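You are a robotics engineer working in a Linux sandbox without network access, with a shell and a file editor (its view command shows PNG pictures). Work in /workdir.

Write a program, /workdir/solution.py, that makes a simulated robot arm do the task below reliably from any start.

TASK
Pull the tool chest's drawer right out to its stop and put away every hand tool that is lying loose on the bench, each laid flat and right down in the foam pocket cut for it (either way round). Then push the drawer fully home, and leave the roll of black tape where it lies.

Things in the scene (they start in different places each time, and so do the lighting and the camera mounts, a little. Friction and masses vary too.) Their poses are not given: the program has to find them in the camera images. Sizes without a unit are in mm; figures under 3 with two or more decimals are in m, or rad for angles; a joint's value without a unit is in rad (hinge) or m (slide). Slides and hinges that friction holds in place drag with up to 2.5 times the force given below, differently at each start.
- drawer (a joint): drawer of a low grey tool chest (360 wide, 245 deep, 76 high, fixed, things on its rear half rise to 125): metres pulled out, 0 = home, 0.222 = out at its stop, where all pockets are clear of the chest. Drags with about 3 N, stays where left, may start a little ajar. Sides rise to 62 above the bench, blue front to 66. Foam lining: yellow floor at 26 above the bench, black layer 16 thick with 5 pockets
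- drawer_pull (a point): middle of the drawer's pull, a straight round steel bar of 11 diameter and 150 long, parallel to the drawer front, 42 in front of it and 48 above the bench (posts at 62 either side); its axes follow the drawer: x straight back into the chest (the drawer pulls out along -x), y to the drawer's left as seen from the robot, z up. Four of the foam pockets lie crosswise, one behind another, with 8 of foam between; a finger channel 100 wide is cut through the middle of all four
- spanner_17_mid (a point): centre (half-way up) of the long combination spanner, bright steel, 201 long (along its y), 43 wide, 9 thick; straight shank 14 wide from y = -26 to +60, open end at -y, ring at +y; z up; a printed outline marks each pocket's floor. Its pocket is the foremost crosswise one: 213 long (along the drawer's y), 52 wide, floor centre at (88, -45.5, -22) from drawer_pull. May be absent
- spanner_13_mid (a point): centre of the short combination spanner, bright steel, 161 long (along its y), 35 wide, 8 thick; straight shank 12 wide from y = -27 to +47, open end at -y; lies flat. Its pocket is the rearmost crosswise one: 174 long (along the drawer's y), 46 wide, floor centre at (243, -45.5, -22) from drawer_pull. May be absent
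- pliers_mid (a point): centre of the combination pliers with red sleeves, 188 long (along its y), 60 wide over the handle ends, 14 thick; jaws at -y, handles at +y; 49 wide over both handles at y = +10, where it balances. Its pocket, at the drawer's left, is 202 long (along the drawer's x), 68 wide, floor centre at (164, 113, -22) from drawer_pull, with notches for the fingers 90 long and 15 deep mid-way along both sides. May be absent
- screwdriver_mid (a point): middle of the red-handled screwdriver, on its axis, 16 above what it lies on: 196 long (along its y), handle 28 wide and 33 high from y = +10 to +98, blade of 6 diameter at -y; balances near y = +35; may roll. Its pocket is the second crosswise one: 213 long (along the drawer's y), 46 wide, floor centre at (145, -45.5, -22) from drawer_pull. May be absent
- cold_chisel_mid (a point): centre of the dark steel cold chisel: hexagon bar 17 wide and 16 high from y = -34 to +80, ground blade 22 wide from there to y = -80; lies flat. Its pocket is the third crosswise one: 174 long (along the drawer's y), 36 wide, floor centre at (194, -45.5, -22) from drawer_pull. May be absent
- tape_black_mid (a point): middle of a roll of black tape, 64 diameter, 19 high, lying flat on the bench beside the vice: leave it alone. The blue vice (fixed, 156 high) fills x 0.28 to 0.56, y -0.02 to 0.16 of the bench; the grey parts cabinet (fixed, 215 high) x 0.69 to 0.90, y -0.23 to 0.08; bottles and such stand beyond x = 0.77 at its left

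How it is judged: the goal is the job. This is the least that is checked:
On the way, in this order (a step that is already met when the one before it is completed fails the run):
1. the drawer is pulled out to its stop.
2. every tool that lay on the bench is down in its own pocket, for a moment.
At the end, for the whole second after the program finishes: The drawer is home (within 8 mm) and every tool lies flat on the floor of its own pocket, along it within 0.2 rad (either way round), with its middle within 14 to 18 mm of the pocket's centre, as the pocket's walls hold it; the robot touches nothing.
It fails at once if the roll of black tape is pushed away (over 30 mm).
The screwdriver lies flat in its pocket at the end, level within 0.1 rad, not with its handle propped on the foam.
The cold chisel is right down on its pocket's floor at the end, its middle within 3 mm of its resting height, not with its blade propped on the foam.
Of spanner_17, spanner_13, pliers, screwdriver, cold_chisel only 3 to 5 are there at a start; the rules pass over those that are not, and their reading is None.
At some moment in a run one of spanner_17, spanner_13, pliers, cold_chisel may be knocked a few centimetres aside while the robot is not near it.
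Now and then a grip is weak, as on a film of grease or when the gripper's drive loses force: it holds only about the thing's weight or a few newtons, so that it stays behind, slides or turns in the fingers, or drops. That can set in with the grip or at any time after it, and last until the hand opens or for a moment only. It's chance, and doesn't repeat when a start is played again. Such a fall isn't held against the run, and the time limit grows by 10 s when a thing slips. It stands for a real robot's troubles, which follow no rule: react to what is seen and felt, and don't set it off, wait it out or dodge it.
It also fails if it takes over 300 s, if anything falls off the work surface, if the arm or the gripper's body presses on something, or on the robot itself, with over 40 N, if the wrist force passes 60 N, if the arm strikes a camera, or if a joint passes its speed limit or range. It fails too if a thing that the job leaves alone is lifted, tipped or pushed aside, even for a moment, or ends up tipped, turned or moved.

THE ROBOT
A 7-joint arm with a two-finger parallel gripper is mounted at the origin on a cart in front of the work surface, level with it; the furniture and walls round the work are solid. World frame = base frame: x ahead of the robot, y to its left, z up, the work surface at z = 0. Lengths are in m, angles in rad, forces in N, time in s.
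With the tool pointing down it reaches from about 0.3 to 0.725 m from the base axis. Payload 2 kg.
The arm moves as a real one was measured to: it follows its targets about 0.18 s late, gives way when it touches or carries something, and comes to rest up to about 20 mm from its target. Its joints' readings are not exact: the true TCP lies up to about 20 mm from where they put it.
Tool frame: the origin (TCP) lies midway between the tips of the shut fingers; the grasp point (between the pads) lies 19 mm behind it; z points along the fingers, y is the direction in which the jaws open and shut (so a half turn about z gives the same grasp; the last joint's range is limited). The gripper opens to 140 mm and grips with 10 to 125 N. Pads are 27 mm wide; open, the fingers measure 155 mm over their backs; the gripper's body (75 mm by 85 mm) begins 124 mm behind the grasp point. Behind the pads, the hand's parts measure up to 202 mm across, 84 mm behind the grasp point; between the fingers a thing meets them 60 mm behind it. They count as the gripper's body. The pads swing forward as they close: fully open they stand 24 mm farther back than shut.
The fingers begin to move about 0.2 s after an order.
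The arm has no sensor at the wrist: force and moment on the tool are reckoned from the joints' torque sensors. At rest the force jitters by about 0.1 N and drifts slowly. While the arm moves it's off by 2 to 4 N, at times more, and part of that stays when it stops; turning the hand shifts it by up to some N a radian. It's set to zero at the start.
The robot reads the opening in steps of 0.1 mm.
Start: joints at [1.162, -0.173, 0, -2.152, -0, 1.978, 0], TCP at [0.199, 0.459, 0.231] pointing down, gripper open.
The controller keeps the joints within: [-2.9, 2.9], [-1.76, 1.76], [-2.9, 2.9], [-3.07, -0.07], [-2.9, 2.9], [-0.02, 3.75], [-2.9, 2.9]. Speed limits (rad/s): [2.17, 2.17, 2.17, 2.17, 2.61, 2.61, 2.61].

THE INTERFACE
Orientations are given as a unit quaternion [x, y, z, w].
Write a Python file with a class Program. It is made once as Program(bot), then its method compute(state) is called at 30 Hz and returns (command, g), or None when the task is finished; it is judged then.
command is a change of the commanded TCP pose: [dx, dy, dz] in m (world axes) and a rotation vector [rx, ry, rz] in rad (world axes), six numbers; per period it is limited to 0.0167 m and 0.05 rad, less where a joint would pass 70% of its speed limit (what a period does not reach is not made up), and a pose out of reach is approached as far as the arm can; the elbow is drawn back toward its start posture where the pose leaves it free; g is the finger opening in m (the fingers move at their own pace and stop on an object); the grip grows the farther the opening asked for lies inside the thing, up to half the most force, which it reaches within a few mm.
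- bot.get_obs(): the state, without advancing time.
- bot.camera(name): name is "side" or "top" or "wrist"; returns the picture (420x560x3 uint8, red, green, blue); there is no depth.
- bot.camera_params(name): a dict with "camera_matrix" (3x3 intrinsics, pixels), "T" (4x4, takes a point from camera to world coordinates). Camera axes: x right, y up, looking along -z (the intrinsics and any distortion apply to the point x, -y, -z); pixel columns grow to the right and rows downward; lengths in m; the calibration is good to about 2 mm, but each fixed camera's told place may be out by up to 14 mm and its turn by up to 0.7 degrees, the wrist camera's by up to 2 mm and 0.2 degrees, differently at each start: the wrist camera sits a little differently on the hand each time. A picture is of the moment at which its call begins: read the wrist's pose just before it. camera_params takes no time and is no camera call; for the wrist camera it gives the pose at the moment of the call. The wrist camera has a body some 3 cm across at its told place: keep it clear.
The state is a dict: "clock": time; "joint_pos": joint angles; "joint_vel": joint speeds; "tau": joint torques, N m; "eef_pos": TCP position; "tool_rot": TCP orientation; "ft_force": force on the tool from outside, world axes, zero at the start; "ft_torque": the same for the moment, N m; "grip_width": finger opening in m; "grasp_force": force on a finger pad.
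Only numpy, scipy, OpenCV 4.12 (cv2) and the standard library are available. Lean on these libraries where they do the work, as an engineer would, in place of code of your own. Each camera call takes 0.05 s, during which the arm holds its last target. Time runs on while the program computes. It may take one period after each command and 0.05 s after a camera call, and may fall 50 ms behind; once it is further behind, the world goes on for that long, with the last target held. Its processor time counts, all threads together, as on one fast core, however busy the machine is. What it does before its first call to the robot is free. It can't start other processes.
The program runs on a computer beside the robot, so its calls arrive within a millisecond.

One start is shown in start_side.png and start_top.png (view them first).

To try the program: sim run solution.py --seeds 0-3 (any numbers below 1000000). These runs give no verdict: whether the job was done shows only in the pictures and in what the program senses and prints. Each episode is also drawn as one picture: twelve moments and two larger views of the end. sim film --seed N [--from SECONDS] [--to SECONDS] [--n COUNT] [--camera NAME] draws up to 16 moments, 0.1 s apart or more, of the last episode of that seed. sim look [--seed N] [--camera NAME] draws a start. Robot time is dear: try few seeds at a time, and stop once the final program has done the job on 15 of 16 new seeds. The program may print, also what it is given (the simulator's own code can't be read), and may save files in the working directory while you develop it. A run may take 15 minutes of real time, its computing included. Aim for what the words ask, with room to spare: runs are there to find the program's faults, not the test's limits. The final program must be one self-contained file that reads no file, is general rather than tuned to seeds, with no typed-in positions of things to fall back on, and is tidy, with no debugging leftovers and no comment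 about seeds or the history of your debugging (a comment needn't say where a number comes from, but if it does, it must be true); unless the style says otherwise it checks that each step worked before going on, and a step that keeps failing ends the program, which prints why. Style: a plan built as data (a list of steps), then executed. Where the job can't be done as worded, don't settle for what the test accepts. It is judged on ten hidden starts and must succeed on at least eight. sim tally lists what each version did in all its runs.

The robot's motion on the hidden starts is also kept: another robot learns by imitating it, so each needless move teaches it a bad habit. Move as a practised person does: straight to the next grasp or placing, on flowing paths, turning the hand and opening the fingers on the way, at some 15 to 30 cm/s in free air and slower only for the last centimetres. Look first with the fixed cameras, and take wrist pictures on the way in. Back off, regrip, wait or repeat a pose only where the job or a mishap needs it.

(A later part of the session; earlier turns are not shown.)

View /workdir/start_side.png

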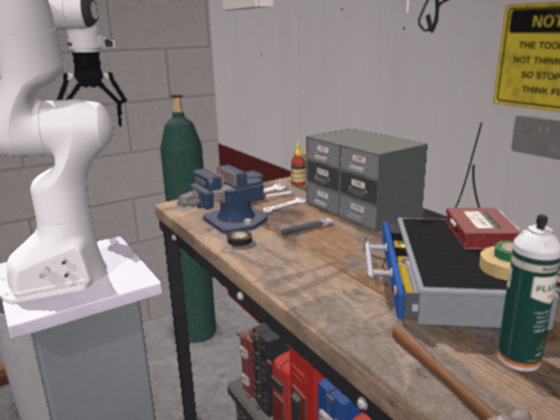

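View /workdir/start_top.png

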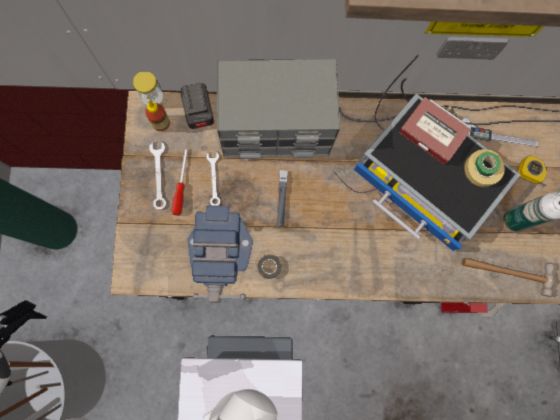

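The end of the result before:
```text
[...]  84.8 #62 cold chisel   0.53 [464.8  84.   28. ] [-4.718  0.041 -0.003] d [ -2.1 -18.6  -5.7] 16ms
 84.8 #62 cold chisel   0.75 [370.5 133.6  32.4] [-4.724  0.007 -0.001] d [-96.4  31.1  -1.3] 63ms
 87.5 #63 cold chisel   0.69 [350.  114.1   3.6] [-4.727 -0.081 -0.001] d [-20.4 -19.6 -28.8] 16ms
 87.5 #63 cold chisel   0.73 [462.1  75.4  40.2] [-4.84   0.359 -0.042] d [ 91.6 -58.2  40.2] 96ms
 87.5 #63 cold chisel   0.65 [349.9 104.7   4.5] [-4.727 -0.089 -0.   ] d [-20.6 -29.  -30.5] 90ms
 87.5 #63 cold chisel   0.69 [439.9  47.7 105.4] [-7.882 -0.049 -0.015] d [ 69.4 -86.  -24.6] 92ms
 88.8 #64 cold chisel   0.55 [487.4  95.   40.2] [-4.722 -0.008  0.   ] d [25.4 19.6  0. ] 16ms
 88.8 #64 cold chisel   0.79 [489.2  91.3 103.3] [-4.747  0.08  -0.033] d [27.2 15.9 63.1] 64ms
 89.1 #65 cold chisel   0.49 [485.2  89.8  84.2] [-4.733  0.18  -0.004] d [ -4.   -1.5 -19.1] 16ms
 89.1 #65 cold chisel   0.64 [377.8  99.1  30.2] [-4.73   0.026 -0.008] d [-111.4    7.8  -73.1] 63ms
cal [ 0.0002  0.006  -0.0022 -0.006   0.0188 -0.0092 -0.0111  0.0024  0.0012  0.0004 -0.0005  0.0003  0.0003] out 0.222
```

```bash
cd /workdir && wc -l solution.py && sed -n 1,520p solution.py
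```

```bash
cd /workdir && sed -n '521,$p' solution.py
```

```text
1084 solution.py
"""Open the tool chest's drawer, lay each loose tool in its pocket, shut the drawer.

The top camera says roughly where things are. On the way in to each grasp or placing,
the thing's outline is fitted to wrist pictures and the motion is corrected in flight.
The pictures of the drawer also reveal the errors in the arm's joint readings.

A pose is [x, y, z, yaw]; that of a thing seen by a camera has pitch and roll added.
"""
from collections import Counter
from dataclasses import dataclass
from typing import Callable

import cv2
import numpy as np
from scipy.signal import lfilter
from scipy.spatial import ConvexHull
from scipy.spatial.transform import Rotation

cv2.setNumThreads(1)

MM = 0.001
UP = np.array([0.0, 0.0, 1.0, 0.0])
FLIP = Rotation.from_euler("x", np.pi)      # from upright to the tool frame of a hand that points down


def turn(angle):
    c, s = np.cos(angle), np.sin(angle)
    return np.array([[c, -s, 0.0], [s, c, 0.0], [0.0, 0.0, 1.0]])


def compose(frame, local):
    """The pose that is `local` in `frame`."""
    return np.r_[frame[:3] + turn(frame[3]) @ local[:3], frame[3] + local[3]]


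def relative(frame, pose):
    """`pose` as seen from `frame`."""
    return np.r_[turn(-frame[3]) @ (pose[:3] - frame[:3]), pose[3] - frame[3]]


def wrap(angle, period=2 * np.pi):
    return (angle + period / 2) % period - period / 2


# ---------------------------------------------------------------- outlines

# An ink weighs log red, green and blue so that a material outshines what lies round it.
STEEL, RED, DARK, YELLOW, BLUE, MAT = range(6)
INKS = np.array([[-0.9, 0.0, 1.6], [1.0, -1.0, 0.0], [-1.8, 0.0, 1.4],
                 [0.2, 0.4, -0.4], [-0.6, 0.0, 0.6], [0.0, -0.4, 0.0]], np.float32)


def edge(ink, corners, height, far_height=None, step=4.0):
    """Sample a polyline (mm) that has `ink` on its left.

    Rows: x, y, z seen from the outer side, z seen from the inner side, outward normal, ink.
    """
    corners = np.asarray(corners, float)
    run = np.r_[0, np.cumsum(np.linalg.norm(np.diff(corners, axis=0), axis=1))]
    count = max(1, round(run[-1] / step))
    at = (np.arange(count) + 0.5) * run[-1] / count
    xy = np.c_[np.interp(at, run, corners[:, 0]), np.interp(at, run, corners[:, 1])]
    along = np.diff(corners, axis=0)[np.searchsorted(run, at) - 1]
    along /= np.linalg.norm(along, axis=1, keepdims=True)
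    heights = np.tile([height, height if far_height is None else far_height], (count, 1))
    return np.c_[xy * MM, heights * MM, along[:, 1], -along[:, 0], np.full(count, ink)]


def arc(x, radius, start, stop):
    angles = np.radians(np.linspace(start, stop, 24))
    return np.c_[x + radius * np.cos(angles), radius * np.sin(angles)]


def both_sides(*edges):
    """Edges together with their mirror images in the x axis."""
    half = np.vstack(edges)
    return np.vstack([half, half * [1, -1, 1, 1, 1, -1, 1]])


def spanner_outline(length, head, ring, shank, top):
    jaw, end = 0.58 * head, length / 2
    centre = end - 0.82 * head
    return both_sides(
        edge(STEEL, arc(centre, head, 42, 128), top, step=2.5),
        edge(STEEL, [(centre - 0.3 * head, jaw), (end - 2, jaw)], top, step=3),
        edge(STEEL, [(centre - 0.42 * head, 0), (centre - 0.36 * head, 0.8 * jaw)], top, step=3),
        edge(STEEL, [(centre - 1.5 * head, shank), (2.2 * ring - end, shank)], top, step=7),
        edge(STEEL, arc(ring - end, ring, 35, 180), top, step=2.5),
        edge(STEEL, arc(ring - end, 0.61 * ring, 180, 0), top, step=2.5))


def pliers_outline():
    return both_sides(
        edge(STEEL, [(94.2, 1), (93.2, 4.8), (78, 9.4), (64, 12.5), (23, 11.2)], 10),
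        edge(RED, [(20, 14.9), (-1, 23), (-25, 28), (-49, 30.3), (-69, 28.8), (-91, 23.7)], 7, step=6),
        edge(RED, [(-93.8, 21), (-92.4, 13)], 7, step=2),
        edge(RED, [(-91, 11.6), (-69, 16.2), (-49, 17.8), (-25, 15.8), (-1, 10.6), (16, 4)], 7, step=6),
        edge(RED, [(20.5, 4), (22, 11)], 10, step=2))


def screwdriver_outline():
    return both_sides(
        edge(STEEL, [(92, 0), (92, 1.5)], 16, step=0.7),
        edge(STEEL, [(88, 2.8), (0, 2.8)], 16, step=7),
        edge(RED, [(-5, 3), (-6, 7), (-14, 11.5), (-28, 10.5), (-56, 14.3), (-88, 14.3), (-97, 10)], 16),
        edge(RED, [(-98, 8), (-98, 0)], 16, step=1.5))


def chisel_outline():
    return both_sides(
        edge(STEEL, [(80, 0), (80, 9)], 8, step=2),
        edge(STEEL, [(78, 10.6), (49, 10.2)], 10),
        edge(STEEL, [(46, 7), (46, 0)], 14, step=2),
        edge(DARK, [(32, 9.2), (-75, 9.2)], 8),
        edge(DARK, [(-80, 5.5), (-80, 0)], 8, step=1.2))


@dataclass(frozen=True, eq=False)
class Tool:
    """A tool's frame is under its middle, with x toward its working end. Sizes in mm."""
    name: str
    outline: np.ndarray
    length: float
    width: float
    hold: float         # x at which it is gripped
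    waist: float        # its width between the pads
    tips: float         # height of the fingertips over what it lies on
    pocket: tuple       # x, y (from the pull), length, width
    crosswise: bool = True
    match: float = 0.6  # least score that counts as found


TOOLS = [
    Tool("long spanner", spanner_outline(201, 21.5, 17, 7, 8), 201, 43, 2, 14, 0, (88, -45.5, 213, 52)),
    Tool("screwdriver", screwdriver_outline(), 196, 28, -30, 28, 4, (145, -45.5, 213, 46)),
    Tool("cold chisel", chisel_outline(), 160, 22, -2, 17, 1, (194, -45.5, 174, 36), match=0.7),
    Tool("short spanner", spanner_outline(160, 17.2, 13.8, 5.5, 7), 161, 35, 2, 12, 0, (243, -45.5, 174, 46)),
    Tool("pliers", pliers_outline(), 188, 60, -3, 52, 0, (164, 113, 202, 68), crosswise=False),
]

# The drawer's frame is on the bench under the middle of the pull, x into the chest.
# The chest's frame is the drawer's when that is home.
TRAVEL, PULL_HEIGHT, FLOOR_HEIGHT = 222 * MM, 48 * MM, 26 * MM


def pockets_outline():
    """The yellow floor ends at the foot of a wall that faces the camera, else at the wall's upper edge."""
    walls = []
    for tool in TOOLS:
        x, y, length, width = tool.pocket
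        gap, side, end = 53, width / 2, length / 2
        for way in (1, -1):
            corners = way * np.array([(gap, -side), (end, -side), (end, side), (gap, side)])
            corners = corners @ turn(np.pi / 2 * tool.crosswise)[:2, :2].T + (x, y)
            walls.append(edge(YELLOW, corners, 40, 26.4, step=6))
    walls = np.vstack(walls)
    return walls[walls[:, 0] > 70 * MM]         # the drawer's front often hides the foremost walls


POCKETS = pockets_outline()
PULL = both_sides(
    edge(STEEL, [(5.5, 0), (5.5, 54)], 48, step=6),
    edge(STEEL, [(8, 57.5), (34, 57.5)], 48),
    edge(STEEL, [(34, 66.5), (8, 66.5)], 48),
    edge(STEEL, arc(0, 5.5, 0, 180) + (0, 75), 48, step=2),
    edge(STEEL, [(-5.5, 74), (-5.5, 0)], 48, step=6),
    edge(BLUE, [(53.5, 0), (53.5, 168)], 65, step=12),
    edge(BLUE, [(52, 175), (44, 175)], 65, step=3))
CHEST = both_sides(edge(MAT, [(170, 169), (61, 169), (61, 0)], 76, step=8))


# ------------------------------------------------------------------ vision

def placed(points, pose):
    """Points of a thing's frame in the world."""
    return points @ Rotation.from_euler("ZYX", pose[3:]).as_matrix().T + pose[:3]


def hand_mask(shape, opening):
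    """The pixels of a wrist picture that the hand leaves free."""
    free = np.full(shape, 1, np.uint8)
    spread = opening / MM
    left = np.array([(261, 229), (270, 286), (252, 328), (246, 425), (-99, 425), (-99, 430), (-20, 425),
                     (186, 278), (214, 277), (216, 257), (236, 256), (243, 229)], float)
    left[:, 0] -= spread * np.array([0.8, 0.98, 1.1, 1.05, 0, 0, 1.3, 1.05, 1.2, 1.2, 1.05, 0.8])
    right = np.array([(254, 229), (240, 268), (245, 290), (222, 350), (214, 425), (640, 425), (530, 425),
                      (320, 277), (288, 277), (272, 257), (273, 229)], float)
    right[:, 0] += spread * np.array([0.82, 1.1, 1.1, 1.15, 1.2, 0, 1.3, 1.05, 1.05, 1.05, 0.82])
    for finger in (left, right):
        cv2.fillPoly(free, [finger.round().astype(np.int32)], 0)
    free[400:] = 0
    return free


@dataclass
class Fit:
    pose: np.ndarray
    covariance: np.ndarray
    score: float        # share of the visible outline that is found in the picture


class View:
    """One picture with its camera; finds outlines in it."""
    LOG = np.log(np.arange(256, dtype=np.float32) + 20)
    CONTRAST, DIRECTIONS = 0.1, 16

    def __init__(self, image, matrix, camera, free=None):
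        self.picture, self.image = image, cv2.LUT(image, self.LOG)
        self.matrix, self.camera = matrix, camera
        self.on_foam = False            # if so, dark steel may be lighter or darker than what it lies on
        self.free = np.ones(image.shape[:2], np.uint8) if free is None else free

    def project(self, points):
        local = (points - self.camera[:3, 3]) @ self.camera[:3, :3] * [1, -1, -1]
        return local[..., :2] / np.maximum(local[..., 2:], 0.01) * np.diag(self.matrix)[:2] + self.matrix[:2, 2]

    def fill(self, mask, corners, pose, value):
        cv2.fillPoly(mask, [self.project(placed(np.array(corners) * MM, pose)).round().astype(np.int32)], value)
        return mask

    def hide_tool(self, tool, pose):
        x, y = tool.length / 2, tool.waist / 2 + 3
        self.fill(self.free, [(-x, -y, 8), (x, -y, 8), (x, y, 8), (-x, y, 8)], pose, 0)

    def hide_fixtures(self):
        """Leave out the vice and the face of the parts cabinet, as seen from above."""
        near_vice = self.fill(np.zeros_like(self.free), [(280, -20, 100), (575, -20, 100), (575, 170, 100), (280, 170, 100)],
                              np.zeros(6), 1)
        bluish = (self.image[..., 2] - self.image[..., 0] > 0.1) * near_vice
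        self.free[cv2.morphologyEx(bluish, cv2.MORPH_CLOSE, np.ones((9, 9))) > 0] = 0
        self.fill(self.free, [(700, -230, 0), (700, 55, 0), (800, 55, 215), (800, -230, 215)], np.zeros(6), 0)

    def hide_chest(self, drawer):
        self.fill(self.free, [(-10, -190, 60), (550, -190, 60), (550, 190, 60), (-10, 190, 60)], drawer, 0)

    def hide_prints(self, drawer):
        """Grey the drawer's floor so that the printed outlines vanish. Red stays red."""
        inside = self.fill(np.zeros_like(self.free), [(54, -165, 42), (290, -165, 42), (290, 165, 42), (54, 165, 42)],
                           drawer, 1)
        grey = cv2.transform(self.picture, np.array([[0, 0.735, 0.265]]))
        red = cv2.add(grey, cv2.transform(self.picture, np.array([[1, -1.3, 0]])))
        self.image = cv2.LUT(cv2.copyTo(cv2.merge([red, grey, grey]), inside, self.picture.copy()), self.LOG)
        self.on_foam = True

    def sample(self, pixels):
        """Log colours at the pixels, and whether they are in view."""
        pixels = pixels.astype(np.float32)
        return (cv2.remap(self.image, pixels, None, cv2.INTER_LINEAR, borderMode=cv2.BORDER_REPLICATE),
                cv2.remap(self.free, pixels, None, cv2.INTER_NEAREST) > 0)

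    def points(self, outline, pose):
        """The outline in its own frame, at the heights at which this camera sees it."""
        eye = relative(pose, np.r_[self.camera[:3, 3], 0])[:2]
        outside = ((eye - outline[:, :2]) * outline[:, 4:6]).sum(axis=1) > 0
        return np.c_[outline[:, :2], np.where(outside, outline[:, 2], outline[:, 3])]

    def search(self, outline, centre, reach, yaws, cell):
        """The best few coarse poses within `reach` (x, y) of `centre`, by oriented edge matching."""
        pad = int(np.linalg.norm(outline[:, :2], axis=1).max() / cell) + 2
        half = np.ceil(np.broadcast_to(reach, 2) / cell).astype(int)
        axes = [centre[i] + cell * np.arange(-half[i] - pad, half[i] + pad + 1) for i in (0, 1)]
        grid = np.stack(np.meshgrid(*axes, [centre[2] + outline[:, 3].mean()], indexing="ij"), axis=-1)
        colours, free = self.sample(self.project(grid[:, :, 0]))
        free = cv2.erode(free.astype(np.uint8), None) > 0
        responses = {}
        for ink in np.unique(outline[:, 6]).astype(int):
            shade = colours @ INKS[ink] / (-4 * self.CONTRAST)
            gx, gy = cv2.Sobel(shade, -1, 0, 1), cv2.Sobel(shade, -1, 1, 0)
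            scale = 1 / np.maximum(cv2.magnitude(gx, gy), 1.5)
            for k in range(self.DIRECTIONS):
                angle = 2 * np.pi * k / self.DIRECTIONS
                along = (gx * float(np.cos(angle)) + gy * float(np.sin(angle))) * scale
                along = np.abs(along) if ink == DARK and self.on_foam else np.maximum(along, 0)
                responses[ink, k] = np.where(free, 100 * along * along * along, 35).astype(np.int16)
        rows, columns = 2 * half + 1
        outline = outline[::max(1, len(outline) // 60)]
        found = []
        for yaw in yaws:
            cells = np.round(outline[:, :2] @ turn(yaw)[:2, :2].T / cell).astype(int) + pad
            facing = np.round((np.arctan2(outline[:, 5], outline[:, 4]) + yaw) / (2 * np.pi) * self.DIRECTIONS)
            total = np.zeros((rows, columns), np.int16)
            for (i, j), ink, k in zip(cells.tolist(), outline[:, 6].tolist(), (facing % self.DIRECTIONS).tolist()):
                total += responses[ink, k][i:i + rows, j:j + columns]
            i, j = np.unravel_index(total.argmax(), total.shape)
            found.append((total[i, j], np.array([axes[0][i + pad], axes[1][j + pad], centre[2], yaw, 0, 0])))
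        ranked = [pose for _, pose in sorted(found, key=lambda item: -item[0])]
        return ranked[:3] + [pose for pose in ranked[3:] if abs(wrap(pose[3] - ranked[0][3])) > 0.5][:2]

    def fit(self, outline, guess, slack, least_seen):
        """Pull the outline onto the nearest edges in the picture."""
        pose = guess.copy()
        stiffness = 1 / np.array([0.05, 0.05, *slack]) ** 2
        points = self.points(outline, pose)
        ahead = points + MM * np.c_[-outline[:, 5], outline[:, 4], np.zeros(len(outline))]
        inks, dark, index = INKS[outline[:, 6].astype(int)], outline[:, 6] == DARK, np.arange(len(outline))
        for span in (6, 4, 3, 2, 2):
            pixels = self.project(placed(points, pose))
            tangent = self.project(placed(ahead, pose)) - pixels
            normal = tangent[:, ::-1] * [-1, 1] / (np.linalg.norm(tangent, axis=1, keepdims=True) + 1e-9)
            steps = np.arange(-span - 1.5, span + 1.6, 0.5)
            colours, free = self.sample(pixels[:, None] + steps[:, None] * normal[:, None])
            shade = np.einsum("psc,pc->ps", colours, inks)
            drop = (shade[:, :-4] - shade[:, 4:]) * (free[:, :-4] & free[:, 4:])
            if self.on_foam:
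                drop[dark] = np.abs(drop[dark])
            steps, visible = steps[2:-2], free[:, len(steps) // 2 - 2] & free[:, len(steps) // 2 + 2]
            before, middle, after = drop[:, :-2], drop[:, 1:-1], drop[:, 2:]
            peaks = middle * (middle >= before) * (middle >= after)
            best = (peaks * np.exp(-0.5 * (steps[1:-1] / span) ** 2)).argmax(axis=1)
            before, middle, after = before[index, best], middle[index, best], after[index, best]
            miss = steps[best + 1] + 0.25 * (after - before) / np.maximum(2 * middle - before - after, 1e-6)
            strength = np.clip(peaks[index, best] / self.CONTRAST - 0.5, 0, 1) * visible
            miss = np.clip(miss, -span, span)
            slope = np.stack([((self.project(placed(points, pose + 1e-4 * axis)) - pixels) * normal).sum(axis=1)
                              for axis in np.eye(6)], axis=1) / 1e-4
            change = np.zeros(6)
            for _ in range(3):
                weight = strength / (1 + ((miss - slope @ change) / (0.35 * span)) ** 2) / 2
                covariance = np.linalg.inv(slope.T * weight @ slope + np.diag(stiffness))
                change = covariance @ (slope.T * weight @ miss + stiffness * (guess - pose))
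            pose += change
        matched = strength * np.exp(-(miss - slope @ change) ** 4 / 4)
        if not self.on_foam:
            matched[dark & (colours[:, 2, 1] > colours[:, -1, 1] + 0.05)] = 0       # brighter inside than outside
        return Fit(pose, covariance, matched.sum() / max(visible.sum(), least_seen * len(outline)))

    def find(self, outline, centre, reach, yaws, cell, slack):
        """The best fit near `centre`. The wider the search, the more of the outline has to be in view."""
        least_seen = np.interp(np.max(reach), (0.05, 0.22), (0.3, 0.8))
        fits = [self.fit(outline, pose, slack, least_seen) for pose in self.search(outline, centre, reach, yaws, cell)]
        return max(fits, key=lambda fit: fit.score)


# How far a fit may stray from its guess in z, yaw, pitch and roll:
FLAT = (1e-4, 0.5, 1e-4, 1e-4)          # for a thing on a known level surface,
LOOSE = (0.03, 0.5, 0.05, 0.05)         # for the drawer, when it serves to calibrate the arm,
ASKEW = (0.02, 0.5, 0.2, 0.05)          # for a tool that may not lie flat,
GRIPPED = (0.002, 0.002, 0.2, 0.02)     # and for one that the pads hold in line.
MATCH = 0.6                             # least score that counts as found


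def yaws_near(yaw, spread, step=0.06):
    count = round(spread / step)
    return yaw + step * np.arange(-count, count + 1)


def find_tools(view, tools, margin=0.0):
    """The pose of each of the tools that is on the bench. The best match claims its place first."""
    def find(tool):
        return view.find(tool.outline, np.array([0.54, 0.04, 0]), (0.22, 0.34), yaws_near(0, np.pi, 0.09), 4 * MM, FLAT)

    view.hide_fixtures()
    fits, poses = {tool: find(tool) for tool in tools}, {}
    while fits:
        tool = max(fits, key=lambda tool: fits[tool].score)
        fit = fits.pop(tool)
        if fit.score < tool.match + margin:
            continue
        poses[tool] = fit.pose
        view.hide_tool(tool, fit.pose)
        for other in fits:
            if (np.abs(relative(fit.pose, fits[other].pose)[:2]) < (0.1, 0.025)).all():
                fits[other] = find(other)
    return poses


# ------------------------------------------------------------- calibration

# The arm's links as modified Denavit-Hartenberg rows: a, d, alpha in quarter turns.
LINKS = [(0, 0.333, 0), (0, 0, -1), (0, 0.316, 1), (0.0825, 0, 1), (-0.0825, 0.384, -1), (0, 0, 1), (0.088, 0, 1)]


def jacobian(joints, point):
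    """How a point of the hand moves and turns with each joint."""
    origin, rotation, origins, axes = np.zeros(3), np.eye(3), [], []
    for angle, (a, d, quarters) in zip(joints, LINKS):
        rotation = rotation @ np.roll(turn(quarters * np.pi / 2), 1, axis=(0, 1))
        origin = origin + rotation @ (a, 0, d)
        origins.append(origin)
        axes.append(rotation[:, 2])
        rotation = rotation @ turn(angle)
    return np.c_[np.cross(axes, point - np.array(origins)), axes].T


class Calibration:
    """Kalman filter over what is wrong with the wrist camera's told pose, and over the drawer's x, y, yaw.

    The errors are the 7 joint offsets, the camera's turn and shift on the hand, and the picture's delay.
    """
    ERRORS = 14

    def __init__(self):
        self.estimate = np.zeros(self.ERRORS + 3)
        self.covariance = np.diag(np.repeat([0.012, 0.002, 0.001, 0.004, 1.0], [7, 3, 3, 1, 3]) ** 2)

    @property
    def offsets(self):
        return self.estimate[:7]

    @property
    def drawer(self):
        x, y, yaw = self.estimate[-3:]
        return np.array([x, y, 0, yaw, 0, 0])

    def drawer_moved(self, pose):
        self.estimate[-3:] = pose[[0, 1, 3]]
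        self.covariance[-3:], self.covariance[:, -3:] = 0, 0
        self.covariance[-3:, -3:] = np.diag([0.1, 0.1, 0.3]) ** 2

    @staticmethod
    def effect(state, camera, point):
        """How a point fixed to the camera moves and turns with each of the errors."""
        joints, axes = jacobian(state["joint_pos"], point), camera[:3, :3]
        seating = np.block([[np.cross(axes.T, point - camera[:3, 3]).T, axes], [axes, np.zeros((3, 3))]])
        return np.c_[joints, seating, -joints @ state["joint_vel"]]

    def true_camera(self, state, told, errors=slice(0, ERRORS)):
        shift = self.effect(state, told, told[:3, 3])[:, errors] @ self.estimate[errors]
        camera = told.copy()
        camera[:3, 3] += shift[:3]
        camera[:3, :3] = Rotation.from_rotvec(shift[3:]).as_matrix() @ told[:3, :3]
        return camera

    def camera_in_hand(self, state, told):
        """The wrist camera's pose from the fingertips, with z up along the fingers."""
        camera = self.true_camera(state, told, errors=slice(7, 13))
        camera[:3, 3] -= state["eef_pos"]
        camera[:3] = (Rotation.from_quat(state["tool_rot"]) * FLIP).inv().as_matrix() @ camera[:3]
        return camera

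    def update(self, state, camera, fit, doubt):
        """Take in a fit of the drawer, which is known to be level on the bench."""
        effect = self.effect(state, camera, fit.pose[:3])
        effect[3:] = (turn(-fit.pose[3]) @ effect[3:])[::-1]
        slope = np.c_[-effect, np.eye(6)[:, [0, 1, 3]]]
        self.covariance[-3:, -3:] += np.diag([MM, MM, 0.001]) ** 2
        noise = fit.covariance + np.diag(doubt) ** 2
        gain = self.covariance @ slope.T @ np.linalg.inv(slope @ self.covariance @ slope.T + noise)
        self.estimate += gain @ (fit.pose - self.drawer)
        self.covariance -= gain @ slope @ self.covariance


# ------------------------------------------------------------------ motion

PERIOD, LAG, BLEND = 1 / 30, 0.22, 0.75         # s: of a command, of the arm behind it, of a change of speed
CRUISE, DESCENT, CREEP, TURN_RATE = 0.26, 0.17, 0.055, 1.1


class Arm:
    """Keeps the hand, pointing down, on a timed path. Moves overlap and add up, which rounds the corners."""
    TICK, HORIZON = 1 / 60, 330
    P, I, D = np.repeat([(0.7, 4.4, 0.06), (0.5, 3.2, 0.02)], 3, axis=0).T       # on position, on rotation
    TRIM_LIMIT = np.repeat([0.03, 0.15], 3)
    # How far each joint (row) trails because of the friction in each moving joint (column), in rad.
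    DRAG = np.diag([0, 0.008, 0, 0.010, 0.012, 0.016, 0.012])
    DRAG[[1, 3, 3, 5], [3, 1, 5, 3]] = 0.005, 0.005, -0.007, -0.004

    def __init__(self, state, calibration):
        self.calibration = calibration
        self.position, self.rotation = np.array(state["eef_pos"]), Rotation.from_quat(state["tool_rot"])
        self.offsets = np.zeros((2, 7))         # the joint offsets, eased in for the command and for the feedback
        self.trim, self.error = np.zeros(6), np.zeros(6)
        self.heading = np.zeros(7)              # the way each joint last turned
        self.stiff = np.ones(6)                 # 0 on the axes where the hand is let give way
        self.opening = state["grip_width"]
        self.time = self.commanded = self.end = 0.0
        self.state = state
        self.sense(state)
        self.path = np.tile(self.pose, (int(self.HORIZON / self.TICK), 1))

    def sense(self, state):
        self.time += min(state["clock"] - self.state["clock"], 0.08)    # the path waits for a long computation
        self.state = state
        self.jacobian = jacobian(state["joint_pos"], state["eef_pos"])
        position, rotation = self.true_hand(self.calibration.offsets)
        ahead = rotation.apply([1, 0, 0])
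        joints = state["joint_pos"]
        roughly = joints[0] + joints[2] - joints[6]
        self.pose = np.r_[position, roughly + wrap(np.arctan2(ahead[1], ahead[0]) - roughly)]

    def true_hand(self, offsets):
        shift, told = self.jacobian @ offsets, Rotation.from_quat(self.state["tool_rot"])
        return self.state["eef_pos"] + shift[:3], Rotation.from_rotvec(shift[3:]) * told

    @property
    def goal(self):
        return self.path[-1].copy()

    def index(self, time):
        return max(0, int(time / self.TICK))

    def at(self, time):
        i = self.index(time)
        return self.path[i] + (self.path[i + 1] - self.path[i]) * max(0, time / self.TICK - i)

    def add(self, start, times, shifts, blend):
        ticks = np.arange(0, times[-1] + blend + self.TICK, self.TICK)
        window = np.hanning(int(blend / self.TICK))
        move = lfilter(window / window.sum(), 1, [np.interp(ticks, times, axis) for axis in np.transpose(shifts)]).T
        i = self.index(start) + 1
        self.path[i:i + len(move)] += move
        self.path[i + len(move):] += move[-1]
        self.end = max(self.end, start + ticks[-1])

    def follow(self, legs):
        """Go on from the goal through (pose, speed) legs, without stopping if still under way."""
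        shifts = np.array([self.goal] + [pose for pose, _ in legs]) - self.goal
        steps = np.diff(shifts, axis=0)
        takes = np.maximum(np.linalg.norm(steps[:, :3], axis=1) / [speed for _, speed in legs],
                           np.abs(steps[:, 3]) / TURN_RATE)
        self.add(max(self.time, self.end - BLEND), np.r_[0, np.cumsum(takes + 1e-6)], shifts, BLEND)

    def steer(self, goal):
        """Shift the rest of the path so that it ends at `goal`."""
        shift = goal - self.goal
        self.add(self.time, [0, 1e-3 + np.linalg.norm(shift[:3]) / 0.1], [0 * shift, shift], 0.35)

    def halt(self, braking=0.1):
        i = self.index(self.time) + 1
        velocity = (self.path[i] - self.path[i - 1]) / self.TICK
```

```text
        coast = braking * (1 - np.exp(-np.arange(len(self.path) - i) * self.TICK / braking))
        self.path[i:] = self.path[i] + coast[:, None] * velocity
        self.end = self.time + 3 * braking

    def relax(self):
        """Stop pressing: stay where the hand is."""
        self.path[self.index(self.time - 2 * LAG):] = self.pose
        self.end = self.time

    def command(self):
        elapsed, self.commanded = np.clip(self.time - self.commanded, PERIOD, 0.12), self.time
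        self.offsets += elapsed / LAG * (np.array([self.calibration.offsets, self.offsets[0]]) - self.offsets)
        position, rotation = self.true_hand(self.offsets[1])
        due = np.mean([self.at(self.time - LAG + spread) for spread in (-0.08, 0, 0.08)], axis=0)
        error = np.r_[due[:3] - position, (Rotation.from_euler("z", due[3]) * FLIP * rotation.inv()).as_rotvec()]
        self.trim = np.clip(self.trim + self.I * elapsed * error * self.stiff, -self.TRIM_LIMIT, self.TRIM_LIMIT)
        push = self.trim + (self.P * error + self.D * (error - self.error) / elapsed) * self.stiff
        stride = self.at(self.time + PERIOD) - self.at(self.time)
        turns = np.linalg.solve(np.delete(self.jacobian, 2, axis=1), np.r_[stride[:3], 0, 0, stride[3]])
        self.heading = np.clip(self.heading + np.insert(turns, 2, 0) / 0.01, -1, 1)
        push += self.jacobian @ (self.DRAG @ self.heading - self.offsets[0])
        self.error = error

        wanted = self.at(self.time)
        move = wanted[:3] + push[:3] - self.position
        spin = (Rotation.from_rotvec(push[3:]) * Rotation.from_euler("z", wanted[3]) * FLIP
                * self.rotation.inv()).as_rotvec()
        move *= min(1, 0.0145 / (np.linalg.norm(move) + 1e-9))
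        spin *= min(1, 0.045 / (np.linalg.norm(spin) + 1e-9))
        self.position, self.rotation = self.position + move, Rotation.from_rotvec(spin) * self.rotation
        return np.r_[move, spin], self.opening


# Obstacles are boxes: frame, x range, y range, height.
WORLD = np.zeros(4)
VICE = (WORLD, (0.28, 0.55), (-0.02, 0.16), 0.156)
CABINET = (WORLD, (0.69, 0.90), (-0.23, 0.08), 0.215)
BOTTLES = (WORLD, (0.77, 0.90), (0.08, 0.36), 0.20)
SIDE_ROOM, HEAD_ROOM, LEAST_HEIGHT = 0.025, 0.035, 0.065
CAMERA_POINT = (-0.09, 0.01, 0.205)


def hand_points(opening, tool=None, grip=None):
    """Outermost points of the hand and of the tool that it carries, from the fingertips."""
    half = opening / 2
    corners = [(0.014, half + 0.008, 0), (0.02, half + 0.02, 0.05), (0.02, 0.065 + half / 2, 0.09),
               (0.038, 0.043, 0.14), (0.06, 0.06, 0.24)]
    points = [(sx * x, sy * y, z) for x, y, z in corners for sx in (1, -1) for sy in (1, -1)]
    points.append(CAMERA_POINT)
    if tool:
        ends = np.outer(np.linspace(-0.5, 0.5, 7), (tool.length * MM, 0, 0))
        points.extend(placed(ends, grip))
    return np.array(points)


def distances(poses, points, box):
    """Level distance from the box of each point of the hand, for each pose."""
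    frame, xs, ys, _ = box
    spots = (poses[:, :1] + 1j * poses[:, 1:2]) + np.exp(1j * poses[:, 3:4]) * (points[:, 0] + 1j * points[:, 1])
    spots = (spots - complex(*frame[:2])) * np.exp(-1j * frame[3])
    return np.hypot(spots.real - spots.real.clip(*xs), spots.imag - spots.imag.clip(*ys))


def route(start, goal, points, boxes, hover):
    """Legs of the shortest of a few arches that lead over the boxes to `hover` above the goal."""
    span = np.linalg.norm((goal - start)[[0, 1, 3]] * (1, 1, 0.1)) + MM
    share = np.linspace(0, 1, 41)[:, None]
    inward = np.r_[-(start + goal)[:2] / np.linalg.norm((start + goal)[:2]), 0, 0]
    arches = []
    for bulge in (0, 0.06, 0.12, 0.18):
        poses = start + share * (goal - start) + 4 * share * (1 - share) * bulge * span * inward
        heights = np.full(len(poses), LEAST_HEIGHT)
        for box in boxes:
            gaps = distances(poses, points, box)
            room = np.minimum(gaps[0] + 0.3 * span * share, gaps[-1] + 0.3 * span * (1 - share)).clip(1e-4, SIDE_ROOM)
            heights = np.maximum(heights, np.where(gaps < room, box[3] + HEAD_ROOM - points[:, 2], 0).max(axis=1))
        heights[0], heights[-1] = max(*heights[:2], start[2]), max(*heights[-2:], goal[2] + hover)
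        profile = np.r_[np.c_[share, heights], [(0, -1), (1, -1)]]
        crest = np.sort(ConvexHull(profile).vertices)[:-2]
        poses[:, 2] = np.interp(share[:, 0], *profile[crest].T)
        arches.append(poses)

    def length(poses):
        return np.linalg.norm(np.diff(np.vstack([start, poses, goal])[:, :3], axis=0), axis=1).sum()

    return [(pose, CRUISE) for pose in min(arches, key=length)]


def nearest_turn(goal, yaw):
    """The goal, turned by half turns to be as near to `yaw` as it can."""
    return np.r_[goal[:3], yaw + wrap(goal[3] - yaw, np.pi)]


def best_turn(goal, yaw):
    """Like nearest_turn, but within the last joint's range and with the camera clear of the cabinet."""
    def cost(pose):
        beyond_range = abs(pose[3] - np.arctan2(goal[1], goal[0])) > 2.5
        cramped = distances(pose[None], np.array([CAMERA_POINT]), CABINET).item() < SIDE_ROOM
        return beyond_range, cramped, abs(pose[3] - yaw)

    return min((nearest_turn(goal, yaw) + (0, 0, 0, half * np.pi) for half in (-1, 0, 1)), key=cost)


# -------------------------------------------------------------------- task

PULL_OPENING = 0.036
FINGER_ROOM = 17        # mm by which the fingers open wider than the tool


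class Failed(Exception):
    """An attempt at a step did not work."""


class Crowded(Failed):
    """A tool cannot be gripped for now; the others go first."""


@dataclass
class Step:
    name: str
    action: Callable
    arguments: tuple = ()
    attempts: int = 3


def pocket_pose(tool, drawer):
    x, y = tool.pocket[:2]
    return compose(drawer, np.array([x * MM, y * MM, FLOOR_HEIGHT, np.pi / 2 * tool.crosswise]))


def in_pocket(tool, pose, drawer):
    x, y, _, yaw = relative(pocket_pose(tool, drawer), pose)
    play = (np.array(tool.pocket[2:]) - (tool.length, tool.width)) / 2 * MM
    swing = abs(wrap(yaw, np.pi)) * tool.length * MM / 2
    return abs(x) < play[0] + 3 * MM and abs(y) < play[1] + 4 * MM and swing < play[1] + 8 * MM


class WristView(View):
    """A wrist picture that remembers the arm's state at that moment."""

    def __init__(self, bot, calibration):
        self.state, parameters, image = bot.get_obs(), bot.camera_params("wrist"), bot.camera("wrist")
        self.told = np.array(parameters["T"])
        super().__init__(image, np.array(parameters["camera_matrix"]), calibration.true_camera(self.state, self.told),
                         hand_mask(image.shape[:2], self.state["grip_width"]))


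class Program:
    def __init__(self, bot):
        self.bot = bot
        self.calibration = Calibration()
        self.arm = None
        self.drawer_out = 0.0
        self.tools = {}                 # last known pose of each tool that is not yet put away
        self.stowed = {}                # and of each that is
        self.tries = Counter()          # how often the hand has set out for each tool
        self.handled = set()            # tools that it has touched: they may lie anywhere and anyhow
        self.top_error = np.zeros(6)    # from the top camera's coordinates to the wrist camera's
        self.held = None                # the opening on the tool that is being carried
        self.script = self.run()

    def compute(self, state):
        if self.arm is None:
            self.arm = Arm(state, self.calibration)
        self.arm.sense(state)
        try:
            next(self.script)
        except StopIteration:
            return None
        return self.arm.command()

    def run(self):
        try:
            self.survey()
            yield from self.execute(self.plan())
        except Failed as failure:
            print(f"stopped: {failure}")
        else:
            print("done: the tools are put away and the drawer is home")

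    def plan(self):
        return [Step("open the drawer", self.open_drawer),
                *self.tool_steps(),
                Step("check that the bench is clear", self.check_bench),
                Step("shut the drawer", self.shut_drawer)]

    def tool_steps(self):
        nearest_first = sorted(self.tools, key=lambda tool: self.tools[tool][1])
        return [Step(f"put away the {tool.name}", self.put_away, (tool,), attempts=6) for tool in nearest_first]

    def execute(self, steps):
        """Work through the plan. A step that succeeds may leave further steps in its place."""
        while steps:
            step = steps[0]
            try:
                steps[:1] = (yield from step.action(*step.arguments)) or []
            except Failed as failure:
                print(f"{self.arm.state['clock']:.1f} s, {step.name}: {failure}")
                self.held, self.arm.stiff[:] = None, 1
                step.attempts -= 1
                if not step.attempts:
                    raise Failed(f"could not {step.name}: {failure}") from failure
                if isinstance(failure, Crowded):
                    steps.insert(sum(other.action == step.action for other in steps) - 1, steps.pop(0))

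    # Looking

    def top_view(self):
        parameters, image = self.bot.camera_params("top"), self.bot.camera("top")
        self.arm.sense(self.bot.get_obs())
        camera = np.array(parameters["T"])
        camera[:3, 3] += self.top_error[:3]
        return View(image, np.array(parameters["camera_matrix"]), camera)

    def wrist_view(self):
        view = WristView(self.bot, self.calibration)
        self.arm.sense(self.bot.get_obs())
        return view

    def survey(self):
        view = self.top_view()
        pull = view.find(PULL, np.array([0.55, -0.4, 0]), 0.2, yaws_near(-0.6, 0.8), 3 * MM, FLAT)
        self.calibration.drawer_moved(pull.pose)
        if pull.score < MATCH or not self.see_gap(view, reach=0.08):
            raise Failed("the tool chest is not to be seen")
        view.hide_chest(pull.pose)
        self.tools = find_tools(view, TOOLS)
        if not self.tools:
            raise Failed("no tool is to be seen on the bench")
        self.arm.sense(self.bot.get_obs())

    def see_drawer(self, view, outline, reach):
        """Find the drawer near where it is believed to be, and calibrate the arm by it."""
        drawer = self.calibration.drawer
        fit = view.find(outline, drawer, reach, yaws_near(drawer[3], min(reach, 0.06), 0.02), 3 * MM, LOOSE)
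        if fit.score < MATCH:
            return False
        doubt = (0.5, 0.5, 1.5, 2, 6, 6) if outline is POCKETS else (1, 1, 3.5, 3, 20, 40)     # mm and mrad
        self.calibration.update(view.state, view.camera, fit, np.array(doubt) * MM)
        return True

    def see_pockets(self, view):
        """Like see_drawer, for the open drawer, which a mishap may have pushed in."""
        before = self.calibration.drawer
        if not self.see_drawer(view, POCKETS, 0.012):
            fit = view.find(POCKETS, before, 0.08, [before[3]], 3 * MM, FLAT)
            if fit.score > MATCH + 0.1:
                self.calibration.drawer_moved(fit.pose)
                self.drawer_out -= relative(before, fit.pose)[0]

    def see_gap(self, view, reach=0.02):
        """Measure how far the drawer is out, from the edge of the chest's top."""
        drawer = self.calibration.drawer
        fit = view.find(CHEST, compose(drawer, np.array([self.drawer_out, 0, 0, 0])), reach, [drawer[3]], 3 * MM, FLAT)
        if fit.score >= MATCH:
            self.drawer_out = relative(drawer, fit.pose)[0]
        return fit.score >= MATCH

    def see_tool(self, view, tool, reach, swing, heights=None):
        """Update the tool's pose if it is found within `reach` and `swing` of the last one."""
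        known, slack = self.tools[tool], FLAT
        if tool in self.handled:
            view.hide_prints(self.calibration.drawer)
            slack = ASKEW
        if reach > 0.05:
            for other, pose in (self.tools | self.stowed).items():
                if other is not tool:
                    view.hide_tool(other, pose)
        fits = [view.find(tool.outline, np.r_[known[:2], height], reach, yaws_near(known[3], swing), 2.5 * MM, slack)
                for height in heights or [known[2]]]
        fits = [fit for fit in fits if fit.score >= tool.match and self.could_rest(fit.pose)]
        if fits:
            self.tools[tool] = max(fits, key=lambda fit: fit.score).pose
        return bool(fits)

    def could_rest(self, pose):
        """Whether a tool could lie there: on the bench or on something, not in mid-air or inside the cabinet."""
        def gap(box):
            return distances(pose[None], np.zeros((1, 3)), box).item()

        support = max([0] + [box[3] for box in self.obstacles() if gap(box) < 0.06])
        return -0.015 < pose[2] < support + 0.03 and pose[0] > 0.29 and gap(CABINET) > 0.01 and gap(BOTTLES) > 0.01

    def see_grip(self, view, tool, grip):
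        """The tool's pose in the hand; the last one if it is not found."""
        view.hide_prints(self.calibration.drawer)
        view.camera = self.calibration.camera_in_hand(view.state, view.told)
        stayed = view.fit(tool.outline, grip, GRIPPED, 0.3)
        slid = view.find(tool.outline, grip, (0.045, 0.004), [np.pi * round(grip[3] / np.pi)], 2 * MM, GRIPPED)
        fit = slid if slid.score > max(stayed.score + 0.08, tool.match) else stayed
        return np.r_[fit.pose[:2], grip[2], fit.pose[3:]] if fit.score >= MATCH - 0.1 else grip

    # Moving

    def until(self, done):
        """Let time pass, watching the grip and the force on the hand."""
        arm, pressed = self.arm, 0
        while not done():
            yield
            if self.held and arm.state["grip_width"] < 0.35 * self.held:
                arm.halt()
                raise Failed("it slipped out of the fingers")
            pressed = pressed + 1 if np.linalg.norm(arm.state["ft_force"]) > 20 and arm.stiff.all() else 0
            if pressed > 1:
                away = np.r_[arm.state["ft_force"] / np.linalg.norm(arm.state["ft_force"]), 0]
                arm.relax()
                arm.follow([(arm.goal + 0.015 * away, DESCENT)])
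                while arm.time < arm.end:
                    yield
                raise Failed("the hand ran into something")

    def wait(self, seconds):
        end = self.arm.time + seconds
        yield from self.until(lambda: self.arm.time >= end)

    def arrive(self, early=0.0, unless=lambda: False):
        yield from self.until(lambda: self.arm.time >= self.arm.end - early or unless())

    def obstacles(self):
        drawer, front = self.calibration.drawer, 0.054 + self.drawer_out
        return [VICE, CABINET, BOTTLES,
                (drawer, (0.042, front), (-0.175, 0.175), 0.066),
                (drawer, (front, front + 0.245), (-0.18, 0.18), 0.076),
                (drawer, (front + 0.12, front + 0.245), (-0.18, 0.18), 0.125)]

    def set_out(self, goal, points, hover=0.1):
        """Start for the goal over the obstacles, to come straight down on it."""
        start = self.arm.goal
        if (np.abs(start - goal)[[0, 1, 3]] < (0.008, 0.008, 0.08)).all():
            legs = [(np.r_[goal[:2], max(start[2], goal[2] + 0.028), goal[3]], DESCENT)]
        else:
            legs = route(start, goal, points, self.obstacles(), hover)
        self.arm.follow(legs + [(goal + 0.028 * UP, DESCENT), (goal, CREEP)])

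    def shape_hand(self, opening):
        """Set the fingers for the next grasp, once they are clear of what they have let go."""
        arm = self.arm
        if opening != arm.opening:
            yield from self.arrive(early=2 * BLEND, unless=lambda: arm.pose[2] > 0.055)
            arm.opening = opening

    def close_in(self, look, points, height):
        """Go on to the goal, and correct it by `look` on nearing it and at `height` above it."""
        def touched_down():
            return arm.pose[2] - arm.goal[2] < 0.02 and arm.error[2] < -0.004 and arm.state["ft_force"][2] > 7

        arm, seen = self.arm, False
        yield from self.arrive(unless=lambda: np.linalg.norm((arm.pose - arm.goal)[[0, 1, 3]] * (1, 1, 0.15)) < 0.05)
        for above in (np.inf, height):
            yield from self.arrive(unless=lambda: arm.pose[2] - arm.goal[2] < above)
            goal = look()
            if goal is None and not seen:
                arm.halt()
                yield from self.wait(0.5)
                goal = look()
                if goal is None:
                    raise Failed("it is not where it was thought to be")
                self.set_out(best_turn(goal, arm.goal[3]), points, hover=0.07)
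            elif goal is not None:
                goal = nearest_turn(goal, arm.goal[3])
                if (np.abs(goal - arm.goal) < np.array([0.035, 0.035, 0.03, 0.2]) / (1 + 2 * seen)).all():
                    arm.steer(goal)
                else:
                    arm.halt()
                    self.set_out(best_turn(goal, arm.goal[3]), points, hover=0.07)
            seen = True
            yield from self.wait(0.25)
        yield from self.arrive(early=0.1, unless=touched_down)
        if touched_down():
            arm.relax()
        arm.stiff[2] = 0

    def grip(self, width):
        """Shut the fingers and tell whether they hold something of that width."""
        arm = self.arm
        arm.opening = 0.0
        yield from self.wait(0.25)
        arm.stiff[:] = 0
        end = arm.time + 0.35
        yield from self.until(lambda: arm.state["grasp_force"] > 20 or arm.time > end)
        yield
        return 0.35 * width < arm.state["grip_width"] < width + 0.008

    def release(self, opening, rise=0.065):
        """Open the fingers and start upward; returns as the hand comes free."""
        self.held, self.arm.opening = None, opening
        yield from self.wait(0.2)
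        self.arm.follow([(self.arm.goal + rise * UP, DESCENT)])
        self.arm.stiff[:] = 1
        yield from self.wait(0.22)

    # The drawer

    def take_pull(self):
        def pull():
            return compose(self.calibration.drawer, np.array([0, 0, PULL_HEIGHT - 0.015, np.pi / 2]))

        def look():
            view = self.wrist_view()
            if not self.see_drawer(view, PULL, 0.05):
                return None
            self.see_gap(view)
            return pull()

        points = hand_points(PULL_OPENING)
        self.set_out(best_turn(pull(), self.arm.goal[3]), points, hover=0.11)
        yield from self.shape_hand(PULL_OPENING)
        yield from self.close_in(look, points, 0.07)
        if not (yield from self.grip(0.011)):
            yield from self.release(PULL_OPENING)
            raise Failed("the fingers missed the pull")

    def slide_drawer(self, target):
        """Move the drawer by its pull until it is felt to stop, and see that it is `target` out."""
        arm = self.arm
        yield from self.take_pull()
        drawer, out, start = self.calibration.drawer, self.drawer_out, arm.pose
        along = np.r_[turn(drawer[3])[:, 0], 0] * (-1 if target else 1)
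        distance = abs(out - target)
        arm.follow([(arm.goal + max(0, distance - 0.01) * along, DESCENT), (arm.goal + (distance + 0.06) * along, CREEP)])
        arm.stiff[3:5] = 1
        trail, stopped = [], False
        while not stopped and arm.time < arm.end:
            yield
            trail.append((arm.pose - start) @ along)
            stopped = len(trail) > 25 and trail[-1] - trail[-6] < MM and arm.state["ft_force"] @ along[:3] < -10
        arm.relax()
        self.calibration.drawer_moved(drawer + np.r_[trail[-1] * along, 0, 0])
        yield from self.release(PULL_OPENING)
        view = self.wrist_view()
        if not self.see_drawer(view, PULL, 0.04):
            yield from self.arrive()
            view = self.wrist_view()
            if not self.see_drawer(view, PULL, 0.2):
                raise Failed("the pull is not to be seen")
        self.drawer_out = out - relative(drawer, self.calibration.drawer)[0]
        tolerance = 0.003 if self.see_gap(view) else 0.012
        if not stopped or abs(self.drawer_out - target) > tolerance:
            raise Failed(f"the drawer is {self.drawer_out / MM:.0f} mm out and has not come to its stop")
        self.drawer_out = target

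    def open_drawer(self):
        expected = compose(self.calibration.drawer, np.array([self.drawer_out - TRAVEL, 0, 0, 0]))
        yield from self.slide_drawer(TRAVEL)
        shift = np.r_[self.calibration.drawer[:2] - expected[:2], np.zeros(4)]
        self.top_error += shift
        for pose in self.tools.values():
            pose += shift

    def shut_drawer(self):
        yield from self.slide_drawer(0.0)
        yield from self.arrive(early=-LAG)

    # The tools

    def put_away(self, tool):
        if self.tries[tool]:
            yield from self.hunt(tool)
        else:
            self.check_from_above(tool)
        if self.drawer_out < TRAVEL - 0.012:
            yield from self.slide_drawer(TRAVEL)
        grip = yield from self.pick(tool)
        yield from self.place(tool, grip)
        self.stowed[tool] = self.tools.pop(tool)

    def check_from_above(self, tool):
        """The tool may have been knocked since it was last seen."""
        view = self.top_view()
        view.hide_fixtures()
        self.see_tool(view, tool, 0.11, 0.9)

    def check_bench(self):
        """Steps for any tool that the first look missed."""
        missing = [tool for tool in TOOLS if tool not in self.stowed]
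        if missing:
            view = self.top_view()
            view.hide_chest(self.calibration.drawer)
            self.tools = find_tools(view, missing, margin=0.15)
            yield
        return self.tool_steps()

    def hunt(self, tool):
        """Find a tool that has got away: from here, from above where it was lost, then with the arm aside."""
        arm, lost = self.arm, self.tools[tool]
        arm.opening = (tool.waist + FINGER_ROOM) * MM
        yield from self.wait(0.4)
        above = np.r_[lost[:2] * min(1, 0.6 / np.linalg.norm(lost[:2])), 0.24, 0]
        aside = np.array([0.4, -0.4 if lost[1] > -0.15 else 0.2, 0.2, 0])
        for vantage in (None, above, aside):
            if vantage is not None:
                arm.follow(route(arm.goal, vantage, hand_points(arm.opening), self.obstacles(), 0))
                yield from self.arrive()
            view = self.top_view() if vantage is aside else self.wrist_view()
            if self.see_tool(view, tool, 0.03, 0.3) or self.see_tool(view, tool, 0.2, np.pi, heights=(0, 0.035, 0.13)):
                arm.sense(self.bot.get_obs())
                return
        raise Failed("it is nowhere to be seen")

    def level_under(self, pose):
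        """The height of the drawer's floor or of the bench, whichever is under the pose."""
        x, y = relative(self.calibration.drawer, pose)[:2]
        return FLOOR_HEIGHT if x > 0.04 and abs(y) < 0.175 else 0.0

    def pick(self, tool):
        """Take the tool; returns its pose in the hand."""
        def grasp():
            pose = self.tools[tool]
            x, y, z = placed(np.array([hold, 0, tool.tips]) * MM, pose)
            # The height of a tool that lies askew is in doubt, so the fingers feel for what is under it.
            return np.array([x, y, max(z - 0.012, self.level_under(pose) + tool.tips * MM), pose[3]])

        def look():
            view = self.wrist_view()
            return grasp() if self.see_tool(view, tool, 0.03, 0.15) or self.see_tool(view, tool, 0.12, np.pi) else None

        arm, opening, touched = self.arm, (tool.waist + FINGER_ROOM) * MM, tool in self.handled
        hold = tool.hold + (0, 0, -15, 12)[self.tries[tool] % 4]      # another spot after repeated failures
        self.tries[tool] += 1
        points = hand_points(opening)
        self.set_out(best_turn(grasp(), arm.goal[3] if touched else np.arctan2(*grasp()[1::-1])), points)
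        yield from self.shape_hand(opening)
        if not self.handled and arm.pose[1] < -0.15:        # the first chance to calibrate on the pockets
            yield from self.arrive(unless=lambda: arm.pose[2] > 0.092)
            self.see_pockets(self.wrist_view())
        yield from self.close_in(look, points, 0.07)
        self.handled.add(tool)
        if not (yield from self.grip(tool.waist * MM)):
            blocked = arm.pose[2] > grasp()[2] + 0.004 or arm.state["grip_width"] > tool.waist * MM
            yield from self.release(opening, rise=0.04)
            if blocked and not self.level_under(arm.pose):
                raise Crowded("something is in the way of the fingers")
            raise Failed("the fingers missed it")
        self.held = arm.state["grip_width"]
        x, _, z, yaw = relative(arm.pose, self.tools[tool])
        return np.array([x, 0, min(z, 0.004), np.pi * round(yaw / np.pi), self.tools[tool][4], 0])

    def place(self, tool, grip):
        def over_pocket():
            pocket = nearest_turn(pocket_pose(tool, self.calibration.drawer), yaw + grip[3])
            return compose(pocket, relative(grip, WORLD))

        def look():
            nonlocal grip
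            view = self.wrist_view()
            self.see_pockets(view)
            grip = self.see_grip(view, tool, grip)
            return over_pocket()

        arm = self.arm
        yaw = best_turn(pocket_pose(tool, self.calibration.drawer), arm.goal[3])[3]
        points = hand_points(self.held, tool, grip)
        arm.stiff[:] = 1
        self.set_out(over_pocket(), points, hover=0.09)
        try:
            yield from self.close_in(look, points, 0.06)
        finally:
            under_hand = compose(arm.pose, grip)
            self.tools[tool] = np.r_[under_hand[:2], self.level_under(under_hand), under_hand[3], 0, 0]
        yield from self.release((tool.waist + 12) * MM)
        if not self.see_tool(self.wrist_view(), tool, 0.02, 0.15):
            yield from self.hunt(tool)
        if not in_pocket(tool, self.tools[tool], self.calibration.drawer):
            raise Failed("it is not down in its pocket")
```

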